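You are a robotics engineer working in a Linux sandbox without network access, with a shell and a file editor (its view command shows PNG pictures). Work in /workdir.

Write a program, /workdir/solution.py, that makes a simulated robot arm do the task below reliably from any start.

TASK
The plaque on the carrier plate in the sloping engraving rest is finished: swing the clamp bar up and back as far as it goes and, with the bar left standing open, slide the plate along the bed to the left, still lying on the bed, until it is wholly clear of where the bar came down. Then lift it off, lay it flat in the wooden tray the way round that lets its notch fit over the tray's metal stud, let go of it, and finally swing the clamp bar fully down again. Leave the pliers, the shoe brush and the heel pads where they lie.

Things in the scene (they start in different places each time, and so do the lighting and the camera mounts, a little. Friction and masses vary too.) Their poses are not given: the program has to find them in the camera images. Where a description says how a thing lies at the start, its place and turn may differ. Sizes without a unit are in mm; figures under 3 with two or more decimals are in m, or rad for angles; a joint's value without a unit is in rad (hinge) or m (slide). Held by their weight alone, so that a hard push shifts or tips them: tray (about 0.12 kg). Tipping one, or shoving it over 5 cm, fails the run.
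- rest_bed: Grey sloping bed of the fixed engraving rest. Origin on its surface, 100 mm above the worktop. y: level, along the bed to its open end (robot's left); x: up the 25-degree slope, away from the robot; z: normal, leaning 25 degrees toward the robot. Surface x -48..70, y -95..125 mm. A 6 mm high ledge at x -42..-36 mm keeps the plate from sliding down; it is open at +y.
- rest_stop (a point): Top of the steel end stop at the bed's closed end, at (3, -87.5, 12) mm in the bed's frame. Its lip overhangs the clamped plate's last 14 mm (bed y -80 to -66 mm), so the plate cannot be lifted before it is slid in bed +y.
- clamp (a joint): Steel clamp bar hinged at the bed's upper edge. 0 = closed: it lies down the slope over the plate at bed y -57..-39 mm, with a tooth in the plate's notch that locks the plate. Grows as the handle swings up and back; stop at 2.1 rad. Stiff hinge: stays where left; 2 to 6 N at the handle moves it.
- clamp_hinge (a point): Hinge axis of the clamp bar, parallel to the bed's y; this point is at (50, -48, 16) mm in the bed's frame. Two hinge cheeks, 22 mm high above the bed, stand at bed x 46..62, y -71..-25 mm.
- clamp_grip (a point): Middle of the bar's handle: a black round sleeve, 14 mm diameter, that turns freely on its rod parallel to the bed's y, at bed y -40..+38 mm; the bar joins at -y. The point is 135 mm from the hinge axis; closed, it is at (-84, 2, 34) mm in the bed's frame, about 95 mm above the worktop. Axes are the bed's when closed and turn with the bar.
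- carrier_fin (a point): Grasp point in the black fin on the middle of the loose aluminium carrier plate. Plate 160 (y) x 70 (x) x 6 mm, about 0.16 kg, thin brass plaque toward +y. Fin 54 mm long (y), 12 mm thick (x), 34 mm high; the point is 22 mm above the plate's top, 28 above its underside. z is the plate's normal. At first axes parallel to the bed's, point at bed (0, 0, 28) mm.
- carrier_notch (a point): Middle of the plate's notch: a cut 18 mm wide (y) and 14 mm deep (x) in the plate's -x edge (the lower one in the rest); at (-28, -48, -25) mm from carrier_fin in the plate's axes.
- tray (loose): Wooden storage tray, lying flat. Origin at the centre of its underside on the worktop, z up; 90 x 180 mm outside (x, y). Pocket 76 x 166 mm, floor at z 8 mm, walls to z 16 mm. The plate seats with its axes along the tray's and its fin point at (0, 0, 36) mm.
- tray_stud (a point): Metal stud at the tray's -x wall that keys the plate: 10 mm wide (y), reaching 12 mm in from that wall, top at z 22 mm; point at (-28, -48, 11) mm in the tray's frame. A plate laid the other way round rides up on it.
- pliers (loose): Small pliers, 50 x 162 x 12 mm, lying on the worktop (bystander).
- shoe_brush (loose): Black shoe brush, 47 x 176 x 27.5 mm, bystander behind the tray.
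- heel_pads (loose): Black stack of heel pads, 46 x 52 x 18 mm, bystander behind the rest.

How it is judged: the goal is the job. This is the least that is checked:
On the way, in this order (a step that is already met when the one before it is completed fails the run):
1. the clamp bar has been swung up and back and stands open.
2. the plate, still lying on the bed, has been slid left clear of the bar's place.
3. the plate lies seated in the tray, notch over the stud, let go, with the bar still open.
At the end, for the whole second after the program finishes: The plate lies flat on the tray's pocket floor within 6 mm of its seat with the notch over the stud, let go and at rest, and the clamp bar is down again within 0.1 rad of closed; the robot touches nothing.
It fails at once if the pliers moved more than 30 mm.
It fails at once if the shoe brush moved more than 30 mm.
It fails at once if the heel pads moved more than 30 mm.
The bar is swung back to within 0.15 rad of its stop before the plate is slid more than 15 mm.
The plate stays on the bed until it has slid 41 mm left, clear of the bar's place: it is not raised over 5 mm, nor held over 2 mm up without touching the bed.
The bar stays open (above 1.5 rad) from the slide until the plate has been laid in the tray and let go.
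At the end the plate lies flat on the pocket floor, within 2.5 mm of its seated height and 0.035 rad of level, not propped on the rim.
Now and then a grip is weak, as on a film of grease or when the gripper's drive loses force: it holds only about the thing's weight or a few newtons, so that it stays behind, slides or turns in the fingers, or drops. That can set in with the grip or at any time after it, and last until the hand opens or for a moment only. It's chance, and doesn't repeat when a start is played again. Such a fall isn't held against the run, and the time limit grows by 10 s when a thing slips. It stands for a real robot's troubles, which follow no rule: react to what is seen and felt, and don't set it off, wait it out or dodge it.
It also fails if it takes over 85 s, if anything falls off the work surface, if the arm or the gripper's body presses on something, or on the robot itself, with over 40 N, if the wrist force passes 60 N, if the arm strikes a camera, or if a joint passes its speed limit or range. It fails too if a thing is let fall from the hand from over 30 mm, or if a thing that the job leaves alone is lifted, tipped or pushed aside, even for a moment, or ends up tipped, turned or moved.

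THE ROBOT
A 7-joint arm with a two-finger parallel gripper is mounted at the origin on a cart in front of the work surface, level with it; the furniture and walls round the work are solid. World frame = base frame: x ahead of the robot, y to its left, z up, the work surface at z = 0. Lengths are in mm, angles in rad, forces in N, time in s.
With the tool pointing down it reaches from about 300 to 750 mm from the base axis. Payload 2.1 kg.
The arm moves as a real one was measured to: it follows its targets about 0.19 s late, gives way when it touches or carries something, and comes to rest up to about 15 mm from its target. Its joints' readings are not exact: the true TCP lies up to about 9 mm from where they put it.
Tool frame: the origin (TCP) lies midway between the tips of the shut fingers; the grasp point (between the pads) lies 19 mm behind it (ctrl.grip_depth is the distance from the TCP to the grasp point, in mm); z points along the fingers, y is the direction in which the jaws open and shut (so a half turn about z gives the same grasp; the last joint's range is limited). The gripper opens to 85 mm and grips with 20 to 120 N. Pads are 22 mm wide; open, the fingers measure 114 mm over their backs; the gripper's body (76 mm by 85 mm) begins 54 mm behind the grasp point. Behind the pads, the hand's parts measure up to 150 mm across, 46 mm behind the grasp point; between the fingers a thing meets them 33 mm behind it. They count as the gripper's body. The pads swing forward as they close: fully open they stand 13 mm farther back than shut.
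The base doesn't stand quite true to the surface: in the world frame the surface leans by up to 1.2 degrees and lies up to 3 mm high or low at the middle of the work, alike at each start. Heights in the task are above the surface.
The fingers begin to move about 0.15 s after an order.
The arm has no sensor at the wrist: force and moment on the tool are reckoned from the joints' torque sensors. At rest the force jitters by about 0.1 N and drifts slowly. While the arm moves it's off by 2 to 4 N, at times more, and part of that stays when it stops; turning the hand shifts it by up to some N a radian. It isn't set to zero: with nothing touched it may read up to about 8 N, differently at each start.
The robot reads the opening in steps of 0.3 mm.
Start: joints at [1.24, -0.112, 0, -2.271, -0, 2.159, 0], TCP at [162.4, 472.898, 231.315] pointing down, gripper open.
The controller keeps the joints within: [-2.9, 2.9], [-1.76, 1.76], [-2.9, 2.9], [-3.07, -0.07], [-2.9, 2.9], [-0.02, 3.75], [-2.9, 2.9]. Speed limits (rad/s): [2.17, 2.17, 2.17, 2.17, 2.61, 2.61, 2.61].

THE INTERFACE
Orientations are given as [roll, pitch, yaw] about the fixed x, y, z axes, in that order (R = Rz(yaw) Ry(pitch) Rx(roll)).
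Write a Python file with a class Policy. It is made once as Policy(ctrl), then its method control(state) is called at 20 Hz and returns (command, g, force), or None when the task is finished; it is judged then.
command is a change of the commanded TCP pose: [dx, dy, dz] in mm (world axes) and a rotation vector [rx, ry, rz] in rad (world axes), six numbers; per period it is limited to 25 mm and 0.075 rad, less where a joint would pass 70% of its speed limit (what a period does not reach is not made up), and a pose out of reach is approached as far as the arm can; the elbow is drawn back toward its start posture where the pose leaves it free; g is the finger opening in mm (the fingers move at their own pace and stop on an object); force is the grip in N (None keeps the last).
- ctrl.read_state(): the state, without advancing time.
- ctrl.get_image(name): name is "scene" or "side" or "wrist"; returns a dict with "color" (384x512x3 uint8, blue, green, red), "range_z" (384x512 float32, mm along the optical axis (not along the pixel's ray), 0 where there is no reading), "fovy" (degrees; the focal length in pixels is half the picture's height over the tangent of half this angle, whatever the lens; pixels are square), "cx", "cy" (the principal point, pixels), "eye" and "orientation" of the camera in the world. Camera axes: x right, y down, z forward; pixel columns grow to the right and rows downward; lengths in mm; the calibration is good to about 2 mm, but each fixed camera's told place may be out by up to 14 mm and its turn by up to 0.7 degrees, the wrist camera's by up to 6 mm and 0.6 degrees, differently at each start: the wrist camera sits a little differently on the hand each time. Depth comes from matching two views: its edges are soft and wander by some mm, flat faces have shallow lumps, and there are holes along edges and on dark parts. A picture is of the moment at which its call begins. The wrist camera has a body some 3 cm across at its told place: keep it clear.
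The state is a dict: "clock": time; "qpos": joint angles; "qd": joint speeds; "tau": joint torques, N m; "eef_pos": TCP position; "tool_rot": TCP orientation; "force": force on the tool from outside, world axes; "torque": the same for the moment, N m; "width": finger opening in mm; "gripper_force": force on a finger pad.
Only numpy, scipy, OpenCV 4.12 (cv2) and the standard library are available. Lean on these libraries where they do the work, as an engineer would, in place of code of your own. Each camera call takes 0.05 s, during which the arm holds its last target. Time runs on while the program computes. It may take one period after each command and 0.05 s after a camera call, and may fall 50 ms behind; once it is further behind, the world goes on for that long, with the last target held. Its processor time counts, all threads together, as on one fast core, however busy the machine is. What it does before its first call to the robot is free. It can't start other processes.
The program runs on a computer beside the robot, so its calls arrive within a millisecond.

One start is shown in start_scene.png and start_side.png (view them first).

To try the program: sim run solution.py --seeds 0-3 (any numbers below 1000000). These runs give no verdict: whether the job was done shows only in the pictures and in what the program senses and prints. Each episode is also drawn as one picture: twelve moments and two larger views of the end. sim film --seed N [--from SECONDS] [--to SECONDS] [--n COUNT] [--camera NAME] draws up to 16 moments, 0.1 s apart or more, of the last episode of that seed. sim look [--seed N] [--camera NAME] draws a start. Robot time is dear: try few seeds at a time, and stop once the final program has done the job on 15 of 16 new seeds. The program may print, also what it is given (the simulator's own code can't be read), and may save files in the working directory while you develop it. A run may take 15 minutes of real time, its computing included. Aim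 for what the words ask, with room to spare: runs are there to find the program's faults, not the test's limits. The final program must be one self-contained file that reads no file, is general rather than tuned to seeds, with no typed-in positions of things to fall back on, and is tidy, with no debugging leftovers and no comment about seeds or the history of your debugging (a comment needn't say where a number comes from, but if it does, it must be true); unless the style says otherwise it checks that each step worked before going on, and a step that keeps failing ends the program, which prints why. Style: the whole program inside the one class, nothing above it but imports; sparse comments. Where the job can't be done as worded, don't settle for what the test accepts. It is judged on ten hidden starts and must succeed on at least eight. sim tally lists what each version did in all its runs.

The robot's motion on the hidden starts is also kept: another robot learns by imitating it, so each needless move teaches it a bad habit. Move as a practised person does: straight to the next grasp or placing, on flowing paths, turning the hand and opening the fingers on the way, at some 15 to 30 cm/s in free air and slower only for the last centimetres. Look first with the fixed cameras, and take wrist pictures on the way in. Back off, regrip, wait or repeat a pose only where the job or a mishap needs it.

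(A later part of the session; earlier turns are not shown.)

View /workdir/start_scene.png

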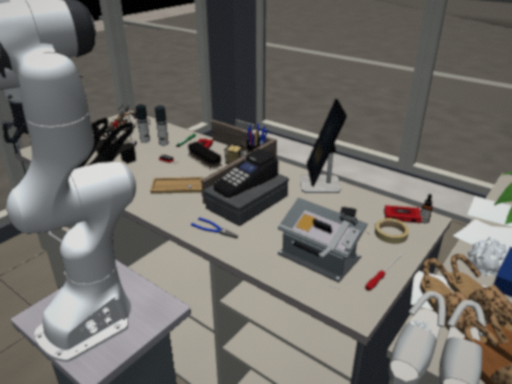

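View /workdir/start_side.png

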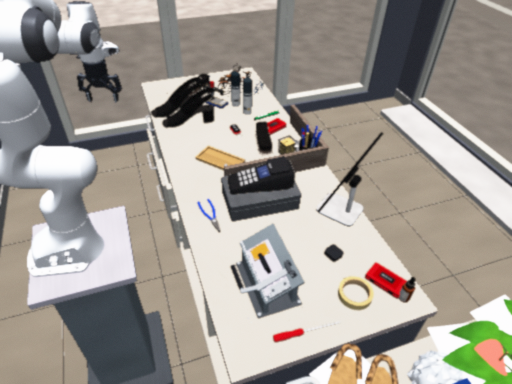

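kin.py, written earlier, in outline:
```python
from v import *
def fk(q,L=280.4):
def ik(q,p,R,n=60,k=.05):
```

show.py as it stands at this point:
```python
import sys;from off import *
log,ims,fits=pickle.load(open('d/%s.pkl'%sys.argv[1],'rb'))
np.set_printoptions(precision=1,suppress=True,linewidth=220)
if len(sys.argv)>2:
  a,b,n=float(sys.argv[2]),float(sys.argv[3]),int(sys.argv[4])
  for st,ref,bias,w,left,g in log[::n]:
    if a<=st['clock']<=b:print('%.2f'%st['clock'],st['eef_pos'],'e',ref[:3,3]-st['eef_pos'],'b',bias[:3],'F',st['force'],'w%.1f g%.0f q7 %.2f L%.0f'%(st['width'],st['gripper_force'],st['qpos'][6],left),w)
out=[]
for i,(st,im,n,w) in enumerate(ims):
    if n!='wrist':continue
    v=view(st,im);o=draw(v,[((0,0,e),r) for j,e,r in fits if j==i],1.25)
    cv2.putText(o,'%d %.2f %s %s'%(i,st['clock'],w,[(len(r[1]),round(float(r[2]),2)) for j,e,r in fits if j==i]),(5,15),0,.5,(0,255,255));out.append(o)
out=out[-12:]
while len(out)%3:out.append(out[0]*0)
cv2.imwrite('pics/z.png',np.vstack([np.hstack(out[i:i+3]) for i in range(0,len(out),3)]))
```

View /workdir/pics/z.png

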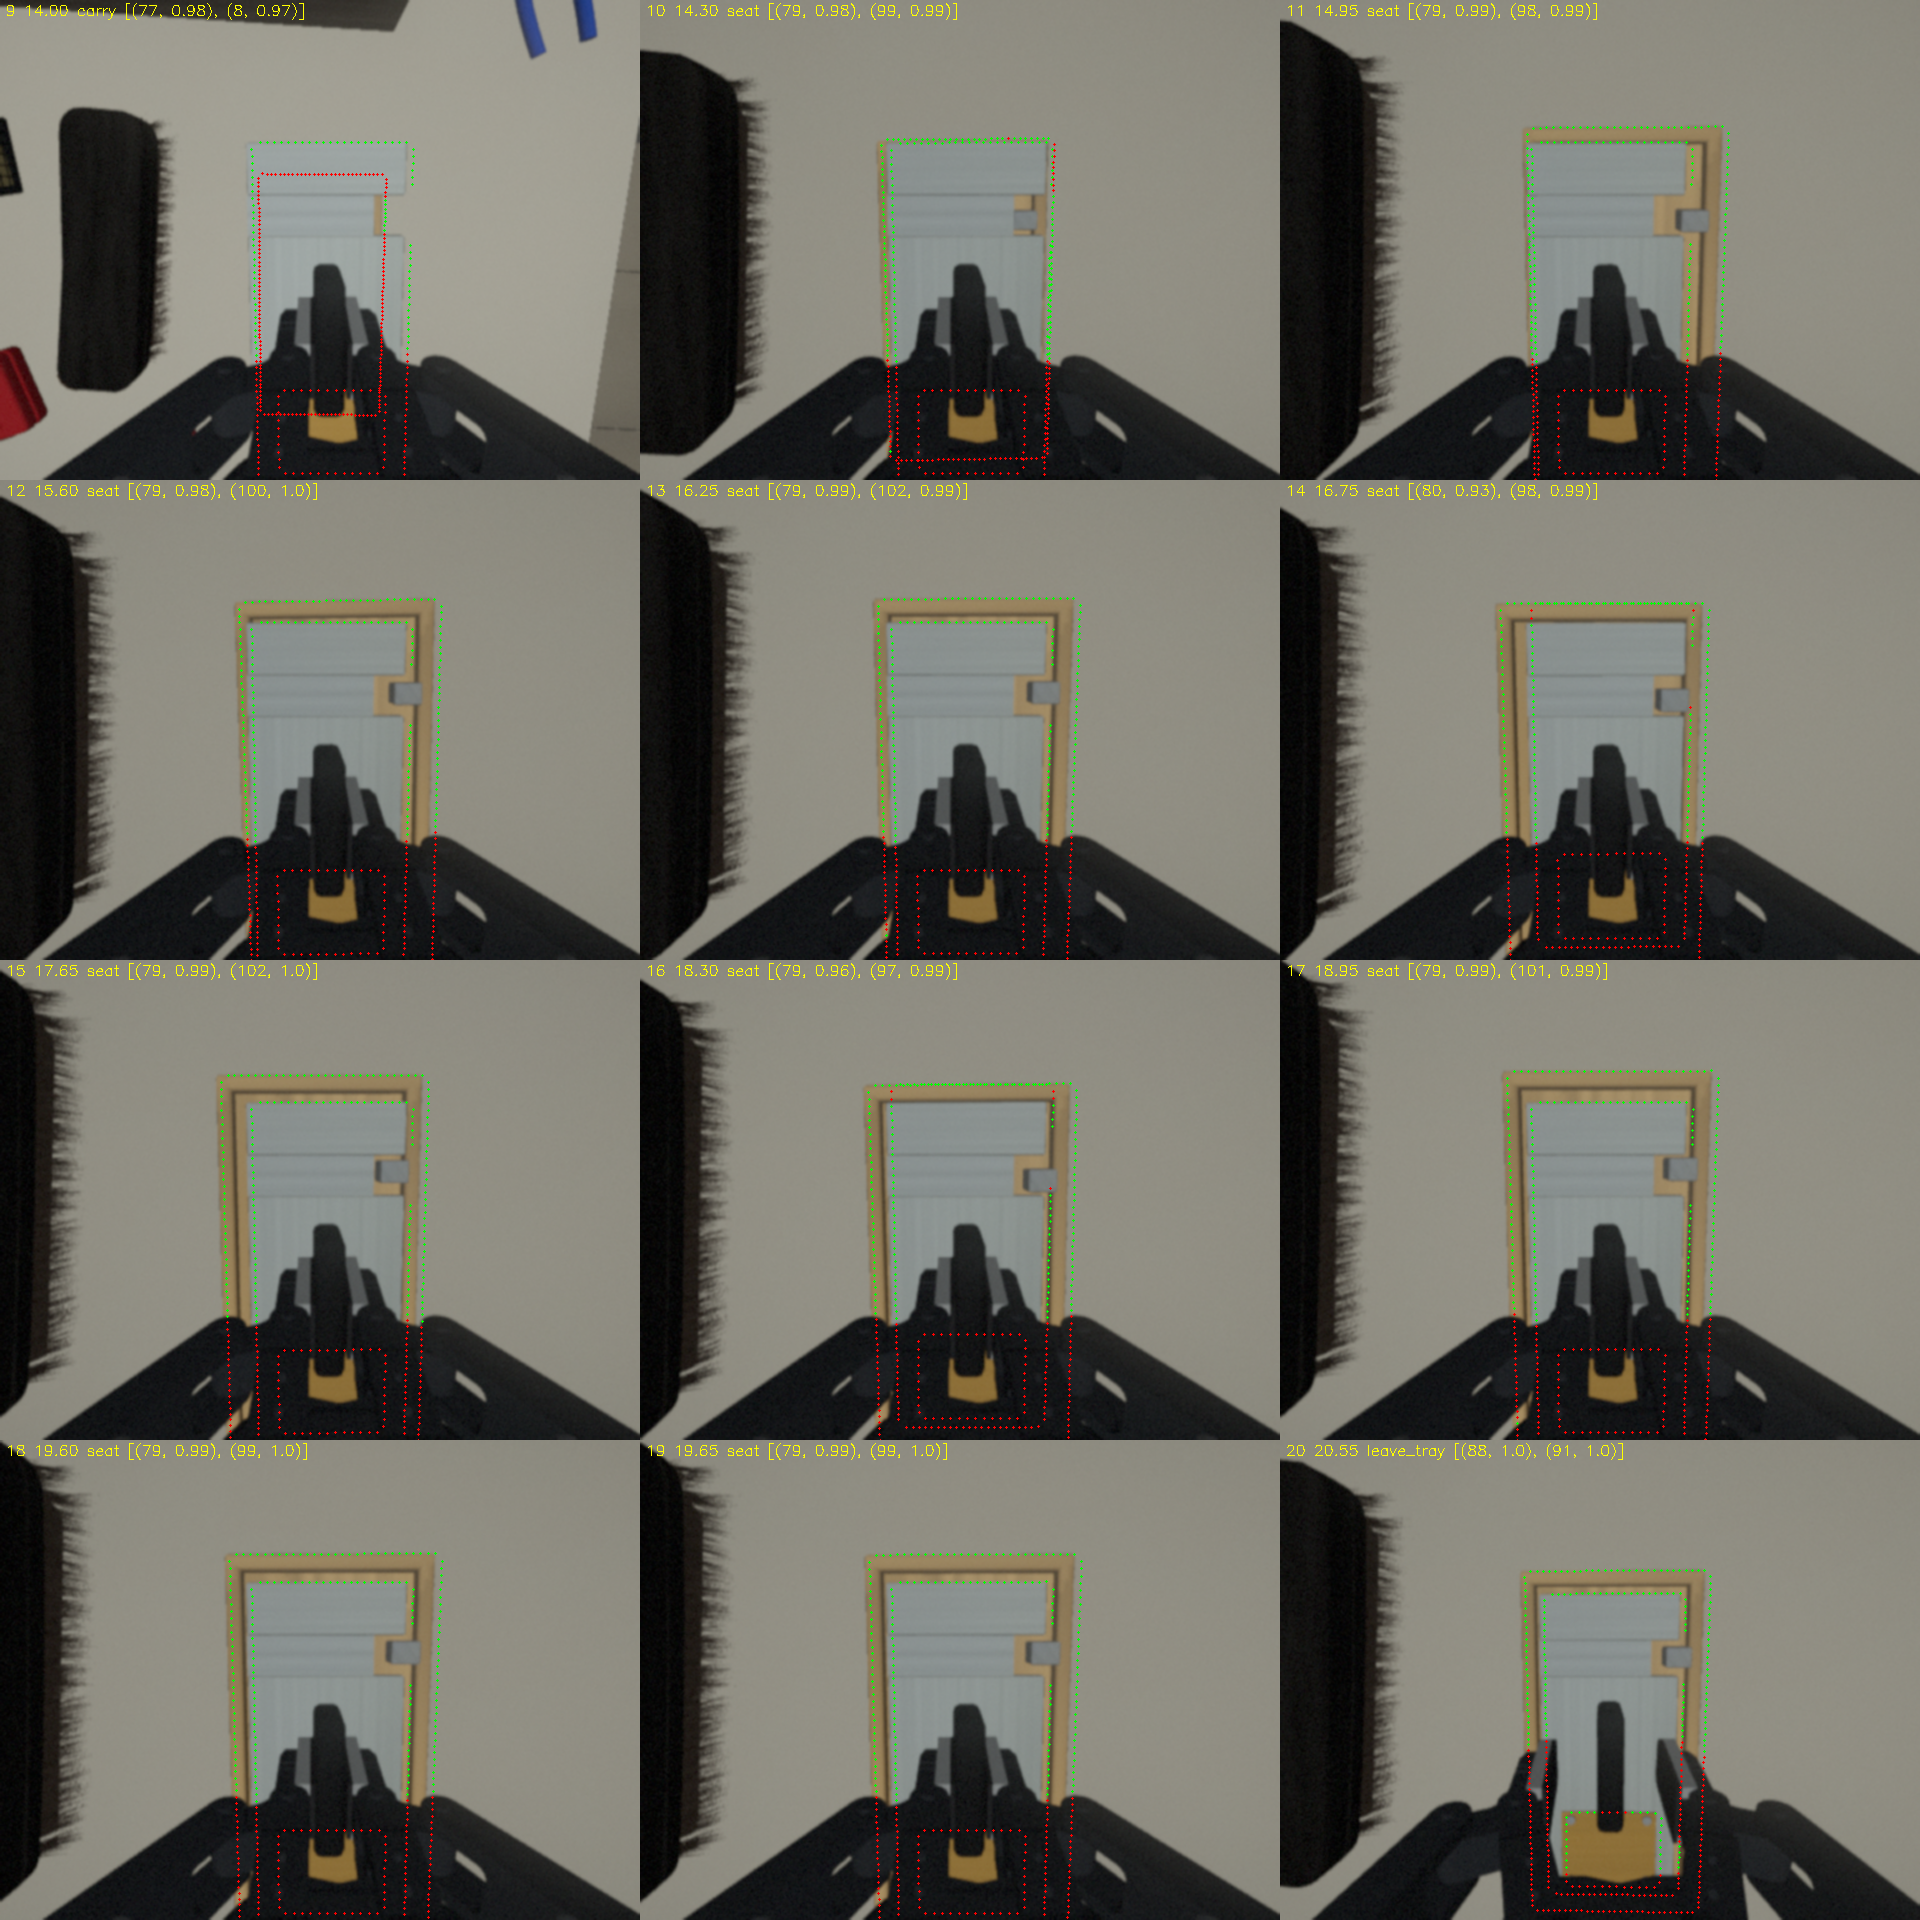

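```bash
cd /workdir; cat > idn2.py <<'E'
from kin import *
np.set_printoptions(precision=3,suppress=True,linewidth=200)
def load(fn):
    L=pickle.load(open('d/%s.pkl'%fn,'rb'));log=L[0]
    t=np.array([l[0]['clock'] for l in log]);q=np.array([l[0]['qpos'] for l in log]);qd=np.array([l[0]['qd'] for l in log])
    if fn.startswith('ex'):C=[(l[1],l[2]) for l in log]
    else:C=[(l[1][:3,3]+l[2][:3],Ro.from_rotvec(l[2][3:]).as_matrix()@l[1][:3,:3]) for l in log]
    return t,q,qd,C,log
def sim(C,k,mode,q0=q0):
    q=q0.copy();out=[]
    for p,R in C:
        for it in range(4):
            a,b,J=fk(q);J=J/np.array([1e3]*3+[1]*3)[:,None]
            e=np.r_[(p-a)/1e3,Ro.from_matrix(R@b.T).as_rotvec()]
            Jp=np.linalg.pinv(J);N=np.eye(7)-Jp@J
            q=q+Jp@e+(k*N@((q0-q)*mode) if it==0 else 0)
        out.append(q)
    return np.array(out)
if __name__=='__main__':
  for fn,n in(('ex',999),('ex2',140),('8e9c',999)):
    t,q,qd,C,log=load(fn);t,q,C=t[:n],q[:n],C[:n]
    for mode in ([0,0,1,0,0,0,0],[0,0,1,0,1,0,0],[0,1,1,1,0,0,0],[1,1,1,1,1,1,1]):
      for k in (.02,.03,.04,.05):
        Q=sim(C,k,np.array(mode));print(fn,mode,k,(Q[:-5]-q[5:]).std(0))
E
python3 idn2.py
```

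```text
ex [0, 0, 1, 0, 0, 0, 0] 0.02 [0.13  0.026 0.132 0.024 0.064 0.023 0.043]
ex [0, 0, 1, 0, 0, 0, 0] 0.03 [0.034 0.02  0.037 0.024 0.022 0.019 0.017]
ex [0, 0, 1, 0, 0, 0, 0] 0.04 [0.035 0.02  0.035 0.023 0.019 0.017 0.018]
ex [0, 0, 1, 0, 0, 0, 0] 0.05 [0.064 0.021 0.064 0.023 0.033 0.017 0.027]
ex [0, 0, 1, 0, 1, 0, 0] 0.02 [0.1   0.023 0.101 0.024 0.045 0.021 0.031]
ex [0, 0, 1, 0, 1, 0, 0] 0.03 [0.022 0.02  0.022 0.023 0.017 0.018 0.016]
ex [0, 0, 1, 0, 1, 0, 0] 0.04 [0.029 0.02  0.025 0.023 0.026 0.017 0.023]
ex [0, 0, 1, 0, 1, 0, 0] 0.05 [0.055 0.021 0.051 0.023 0.039 0.016 0.031]
ex [0, 1, 1, 1, 0, 0, 0] 0.02 [0.114 0.024 0.116 0.024 0.053 0.022 0.035]
ex [0, 1, 1, 1, 0, 0, 0] 0.03 [0.032 0.02  0.034 0.024 0.017 0.018 0.015]
ex [0, 1, 1, 1, 0, 0, 0] 0.04 [0.041 0.021 0.041 0.023 0.024 0.017 0.02 ]
ex [0, 1, 1, 1, 0, 0, 0] 0.05 [0.07  0.022 0.069 0.023 0.038 0.016 0.03 ]
ex [1, 1, 1, 1, 1, 1, 1] 0.02 [0.695 0.359 0.697 0.034 0.666 0.077 0.472]
ex [1, 1, 1, 1, 1, 1, 1] 0.03 [0.693 0.375 0.692 0.036 0.693 0.084 0.49 ]
ex [1, 1, 1, 1, 1, 1, 1] 0.04 [0.691 0.382 0.69  0.037 0.705 0.087 0.498]
ex [1, 1, 1, 1, 1, 1, 1] 0.05 [0.691 0.386 0.689 0.037 0.711 0.088 0.502]
ex2 [0, 0, 1, 0, 0, 0, 0] 0.02 [0.474 0.207 0.481 0.019 0.363 0.05  0.249]
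ex2 [0, 0, 1, 0, 0, 0, 0] 0.03 [0.5   0.169 0.505 0.019 0.283 0.051 0.193]
ex2 [0, 0, 1, 0, 0, 0, 0] 0.04 [0.043 0.025 0.045 0.019 0.034 0.015 0.026]
ex2 [0, 0, 1, 0, 0, 0, 0] 0.05 [0.069 0.024 0.062 0.019 0.013 0.013 0.01 ]
ex2 [0, 0, 1, 0, 1, 0, 0] 0.02 [0.49  0.175 0.496 0.019 0.297 0.053 0.203]
ex2 [0, 0, 1, 0, 1, 0, 0] 0.03 [0.082 0.03  0.09  0.02  0.048 0.018 0.036]
ex2 [0, 0, 1, 0, 1, 0, 0] 0.04 [0.039 0.024 0.033 0.019 0.014 0.014 0.011]
ex2 [0, 0, 1, 0, 1, 0, 0] 0.05 [0.096 0.027 0.091 0.019 0.022 0.014 0.014]
ex2 [0, 1, 1, 1, 0, 0, 0] 0.02 [0.485 0.18  0.491 0.019 0.31  0.053 0.212]
ex2 [0, 1, 1, 1, 0, 0, 0] 0.03 [0.515 0.157 0.519 0.019 0.257 0.05  0.175]
ex2 [0, 1, 1, 1, 0, 0, 0] 0.04 [0.024 0.023 0.019 0.019 0.019 0.014 0.016]
ex2 [0, 1, 1, 1, 0, 0, 0] 0.05 [0.082 0.025 0.076 0.019 0.017 0.013 0.01 ]
ex2 [1, 1, 1, 1, 1, 1, 1] 0.02 [0.434 0.356 0.43  0.023 0.611 0.027 0.415]
ex2 [1, 1, 1, 1, 1, 1, 1] 0.03 [0.434 0.369 0.427 0.024 0.627 0.033 0.426]
ex2 [1, 1, 1, 1, 1, 1, 1] 0.04 [0.433 0.378 0.425 0.025 0.638 0.037 0.432]
ex2 [1, 1, 1, 1, 1, 1, 1] 0.05 [0.433 0.384 0.424 0.025 0.645 0.039 0.437]
8e9c [0, 0, 1, 0, 0, 0, 0] 0.02 [0.153 0.038 0.157 0.032 0.127 0.022 0.095]
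8e9c [0, 0, 1, 0, 0, 0, 0] 0.03 [0.084 0.03  0.087 0.03  0.077 0.021 0.059]
8e9c [0, 0, 1, 0, 0, 0, 0] 0.04 [0.055 0.028 0.057 0.029 0.049 0.021 0.039]
8e9c [0, 0, 1, 0, 0, 0, 0] 0.05 [0.065 0.026 0.066 0.029 0.04  0.021 0.03 ]
8e9c [0, 0, 1, 0, 1, 0, 0] 0.02 [0.088 0.032 0.092 0.03  0.079 0.021 0.061]
8e9c [0, 0, 1, 0, 1, 0, 0] 0.03 [0.018 0.028 0.02  0.029 0.031 0.022 0.027]
8e9c [0, 0, 1, 0, 1, 0, 0] 0.04 [0.043 0.026 0.04  0.029 0.025 0.022 0.021]
8e9c [0, 0, 1, 0, 1, 0, 0] 0.05 [0.078 0.026 0.076 0.028 0.041 0.023 0.03 ]
8e9c [0, 1, 1, 1, 0, 0, 0] 0.02 [0.132 0.036 0.136 0.031 0.114 0.021 0.086]
8e9c [0, 1, 1, 1, 0, 0, 0] 0.03 [0.068 0.03  0.071 0.029 0.067 0.021 0.052]
8e9c [0, 1, 1, 1, 0, 0, 0] 0.04 [0.053 0.027 0.054 0.029 0.045 0.021 0.035]
8e9c [0, 1, 1, 1, 0, 0, 0] 0.05 [0.072 0.026 0.073 0.029 0.041 0.021 0.03 ]
8e9c [1, 1, 1, 1, 1, 1, 1] 0.02 [0.646 0.397 0.626 0.05  0.686 0.139 0.468]
8e9c [1, 1, 1, 1, 1, 1, 1] 0.03 [0.645 0.411 0.621 0.052 0.69  0.148 0.468]
8e9c [1, 1, 1, 1, 1, 1, 1] 0.04 [0.642 0.418 0.616 0.053 0.692 0.152 0.469]
8e9c [1, 1, 1, 1, 1, 1, 1] 0.05 [0.64  0.422 0.612 0.053 0.693 0.154 0.469]
```

```bash
cd /workdir; cat > idn3.py <<'E'
from idn2 import *
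import sys
def targets(t,q,C):
    out=[]
    for i,(p,R) in enumerate(C):
        x=np.array([np.interp(t[i]+.27,t,q[:,j]) for j in range(7)])
        for it in range(3):
            a,b,J=fk(x);J=J/np.array([1e3]*3+[1]*3)[:,None]
            x=x+np.linalg.pinv(J)@np.r_[(p-a)/1e3,Ro.from_matrix(R@b.T).as_rotvec()]
        out.append(x)
    return np.array(out)
if __name__=='__main__':
  t,q,qd,C,log=load(sys.argv[1]);Q=targets(t,q,C);a,b=float(sys.argv[2]),float(sys.argv[3]);m=(t>=a)&(t<=b)
  W=1500;im=np.full((7*200,W,3),255,'u1')
  for j in range(7):
    Qd=np.interp(t-.22,t,Q[:,j]);e=Qd-q[:,j]
    X=((t[m]-a)/(b-a)*W).astype(int)
    for g in(-.02,-.01,0,.01,.02):cv2.line(im,(0,int(j*200+100-g*4000)),(W,int(j*200+100-g*4000)),(0,0,0) if g==0 else (220,220,220))
    for y,col in((e*4000,(0,0,255)),(np.clip(np.gradient(q[:,j],t)*600,-90,90),(255,0,0))):
        cv2.polylines(im,[np.c_[X,j*200+100-y[m]].astype('i4')],False,col,1,cv2.LINE_AA)
  for s in range(int(a)+1,int(b)+1):cv2.putText(im,str(s),(int((s-a)/(b-a)*W),12),0,.5,(0,0,0))
  cv2.imwrite('pics/z.png',im)
E
python3 idn3.py 8e9c 8 23; cp pics/z.png pics/z0.png; python3 idn3.py ex 0 19
```

View /workdir/pics/z0.png

View /workdir/pics/z.png

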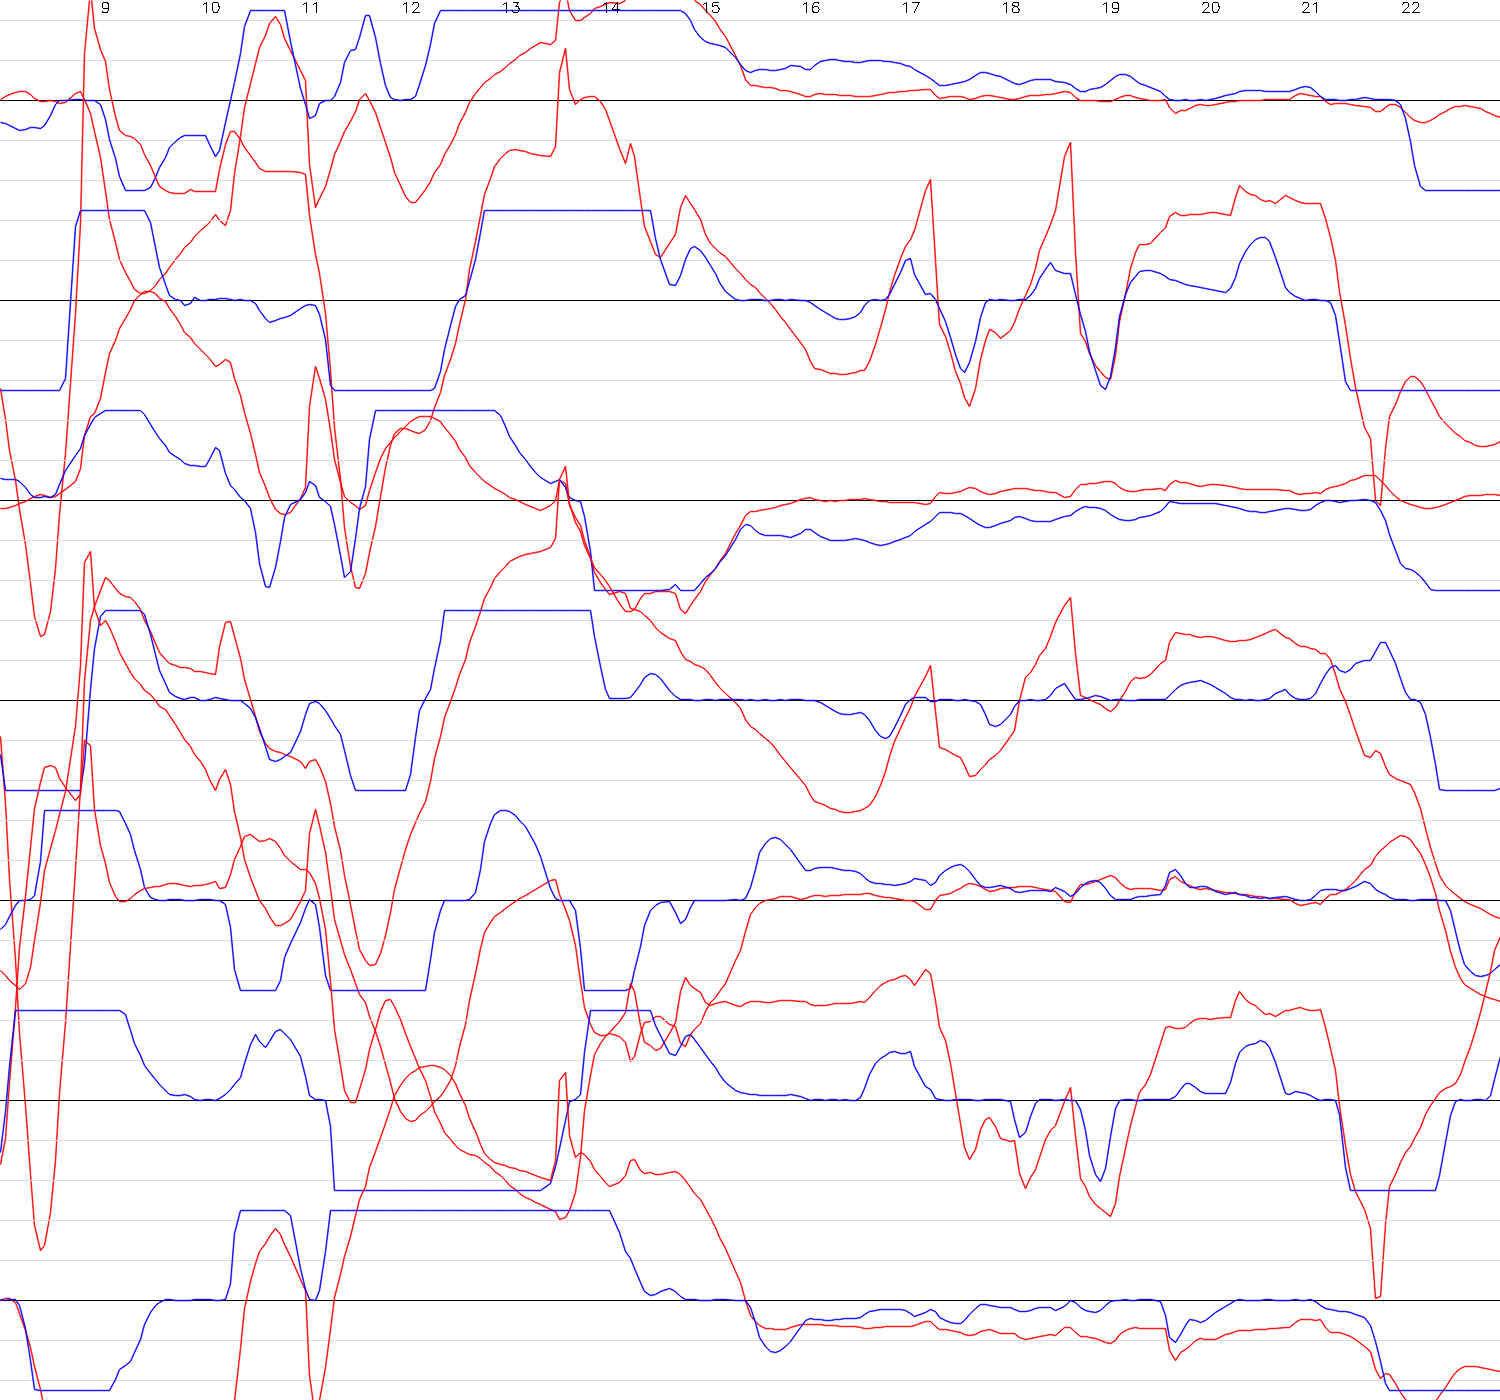

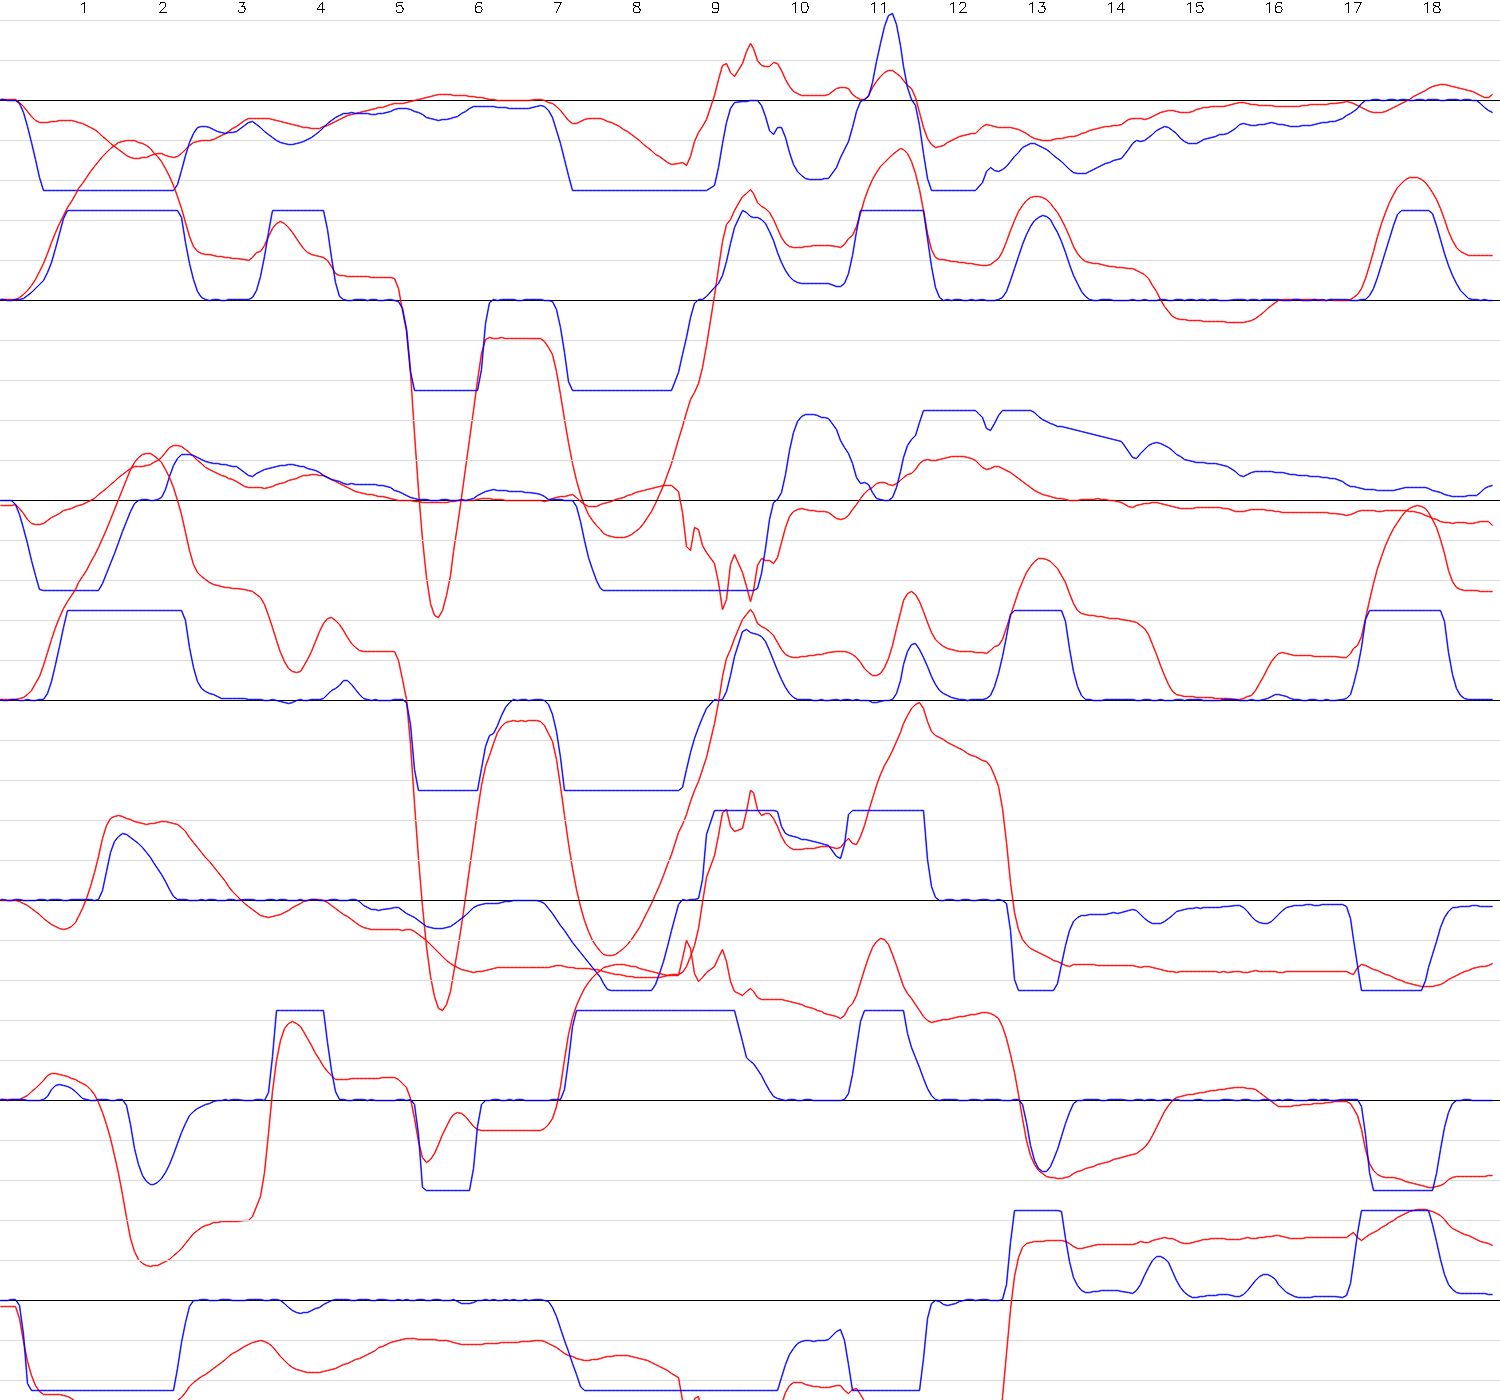

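```bash
cd /workdir; cat > arm.py <<'E'
import os;os.environ['OPENBLAS_NUM_THREADS']='1'
from idn2 import *
MS=[4.97,.65,3.23,3.59,1.23,1.67,.74,1.1]
CM=np.array([[4,2,-48],[-3,-29,3],[28,39,-67],[-53,104,27],[-12,41,-38],[60,-14,-11],[11,-4,62],[0,0,165]])/1e3
IN=[.02,.02,.025,.025,.025,.004,.008,.003]
def kinall(q):
    T=np.eye(4);Z=[];O=[];Cc=[]
    for i,((a,d,al),t) in enumerate(zip(DH,q)):
        a/=1e3;d/=1e3;ca,sa,ct,st=np.cos(al),np.sin(al),np.cos(t),np.sin(t)
        T=T@np.array([[ct,-st,0,a],[st*ca,ct*ca,-sa,-d*sa],[st*sa,ct*sa,ca,d*ca],[0,0,0,1]]);Z.append(T[:3,2]);O.append(T[:3,3]);Cc.append(T[:3,:3]@CM[i]+T[:3,3])
    Cc.append(T[:3,:3]@CM[7]+T[:3,3]);return np.array(Z),np.array(O),np.array(Cc),T
MASK=np.tril(np.ones((8,7)))[:,:,None]
def jac(Z,O,T,L):
    p=T[:3,3]+L*T[:3,2];return p,np.vstack([np.cross(Z,p-O).T,Z.T])
VL=np.array([2.17]*4+[2.61]*3)*.7*.05
X0=np.r_[.05,400,15,37,2,[.5]*7,[.3]*7,.1,.033,.3,.107,0.,[1]*7]
class Arm:
    def __init__(s,x,q=None):
        s.x=x;s.qd=q0.copy();s.q=q0.copy() if q is None else q.copy();s.v=np.zeros(7);s.t=0;s.H=[(-1,q0.copy()),(0,q0.copy())];s.m=0;s.clip=0
    def pose(s,q):
        Z,O,_,T=kinall(q);return (T[:3,3]+.2804*T[:3,2])*1e3,T[:3,:3]
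    def target(s,p,R):
        x=s.x;q=s.qd.copy()
        for it in range(2):
            Z,O,_,T=kinall(q);a,J=jac(Z,O,T,.2804);E=R@T[:3,:3].T
            e=np.r_[p/1e3-a,np.array([E[2,1]-E[1,2],E[0,2]-E[2,0],E[1,0]-E[0,1]])/2]
            Jp=J.T@np.linalg.inv(J@J.T+1e-6*np.eye(6));q=q+Jp@e
            if it==0:g=x[20]*(q0-q)*[0,0,1,0,x[21],0,0];q=q+g-Jp@(J@g)
        r=(abs(q-s.qd)/VL).max();s.clip=max(s.clip,r);s.qd=s.qd+(q-s.qd)/max(1,r)
    def step(s,ext=None):
        x=s.x;s.H.append((s.t+.05,s.qd.copy()));s.H=s.H[-8:];ts=[h[0] for h in s.H];Hq=np.array([h[1] for h in s.H])
        Z,O,Cc,T=kinall(s.q);_,J=jac(Z,O,T,x[22])
        Jv=np.cross(Z[None],Cc[:,None]-O[None])*MASK;Jw=Z[None]*MASK
        M=np.einsum('k,kia,kja->ij',MS,Jv,Jv)+np.einsum('k,kia,kja->ij',IN,Jw,Jw)+x[19]*np.eye(7)
        K=np.diag([40,30,50,25,35,25,10]*x[24:31])+J.T@np.diag([x[1]]*3+[x[2]]*3)@J
        D=np.diag(np.array([4,6,5,5,3,2,1])+x[12:19])+J.T@np.diag([x[3]]*3+[x[4]]*3)@J
        g=-9.81*(x[23]+s.m)*Jv[7,:,2];h=.01
        for i in range(5):
            tt=s.t+(i+1)*h-x[0];k=min(max(np.searchsorted(ts,tt),1),len(ts)-1);w=min((tt-ts[k-1])/(ts[k]-ts[k-1]),1);qd=Hq[k-1]+w*(Hq[k]-Hq[k-1])
            A=M/h+D+h*K;b=M@s.v/h+K@(qd-s.q)+g;v=s.v
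            for it in range(5):v=np.linalg.solve(A+np.diag(x[5:12]/np.maximum(abs(v),1.5e-3 if it else 2e-2)),b)
            s.v=v;s.q=s.q+h*v
        s.t+=.05
def replay(x,d):
    t,q,qd,C,log=d;a=Arm(x,q[0]);E=[]
    for i in range(len(t)-1):
        p,R=a.pose(a.q);st=log[i][0];dR=R@Ro.from_euler('xyz',st['tool_rot']).as_matrix().T
        E.append(np.r_[p-st['eef_pos'],100*np.array([dR[2,1]-dR[1,2],dR[0,2]-dR[2,0],dR[1,0]-dR[0,1]]),20*(a.q-q[i])[[2,4]]])
        if i==0 and len(log[0])>3:a.step();a.step();a.step()
        a.target(*[(C[i][0]+a.pose(q0)[0]-log[0][0]['eef_pos']),C[i][1]@Ro.from_euler('xyz',log[0][0]['tool_rot']).as_matrix().T@a.pose(q0)[1]])
        for _ in range(int(round((t[i+1]-a.t)/.05))):a.step()
    return np.array(E)
D=[load('ex'),tuple(v[:140] for v in load('ex2'))]
def res(x):return np.concatenate([replay(x,d).ravel() for d in D])
if __name__=='__main__':
    from multiprocessing import Pool
    x=X0.copy();sc=np.r_[.02,150,5,15,1,[.2]*7,[.5]*7,.1,.005,.3,.05,.05,[.15]*7]
    with Pool(4) as pool:
      for it in range(7):
        R=pool.map(res,[x]+[x+.1*sc*e for e in np.eye(len(x))]);r=R[0];J=(np.array(R[1:])-r).T/.1
        print(r.reshape(-1,8).std(0),flush=True)
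        c=[np.maximum(x-sc*np.linalg.solve(J.T@J+l*np.eye(len(x)),J.T@r+5*(x-X0)/sc),np.where(np.arange(len(x))==23,-1,np.where((np.arange(len(x))>11)&(np.arange(len(x))<19),-.8,1e-3))) for l in(6,30,150,800)]
        x=c[np.argmin([q@q for q in pool.map(res,c)])]
    print(x);np.save('x.npy',x)
E
time python3 arm.py
```

```text
[2.427 3.026 2.098 1.165 1.379 2.038 1.363 0.49 ]
[0.769 0.623 0.71  0.55  0.621 0.74  0.612 0.262]
[0.691 0.597 0.78  0.459 0.487 0.342 0.332 0.122]
[0.68  0.592 0.777 0.432 0.486 0.388 0.328 0.122]
[0.685 0.588 0.777 0.436 0.474 0.38  0.33  0.121]
[0.684 0.588 0.775 0.432 0.479 0.38  0.329 0.122]
[0.685 0.586 0.776 0.434 0.477 0.38  0.329 0.121]
[  0.059 377.142  13.881  38.991   1.892   0.821   0.681   0.668   0.802   0.643   0.77    0.43    0.451  -0.509   0.354   0.262  -0.595   0.155   0.619   0.057   0.036   1.001   0.096   0.24
   0.859   0.754   0.89    0.968   0.671   0.984   1.235]

real	0m29.411s
user	1m54.110s
sys	0m0.115s
```

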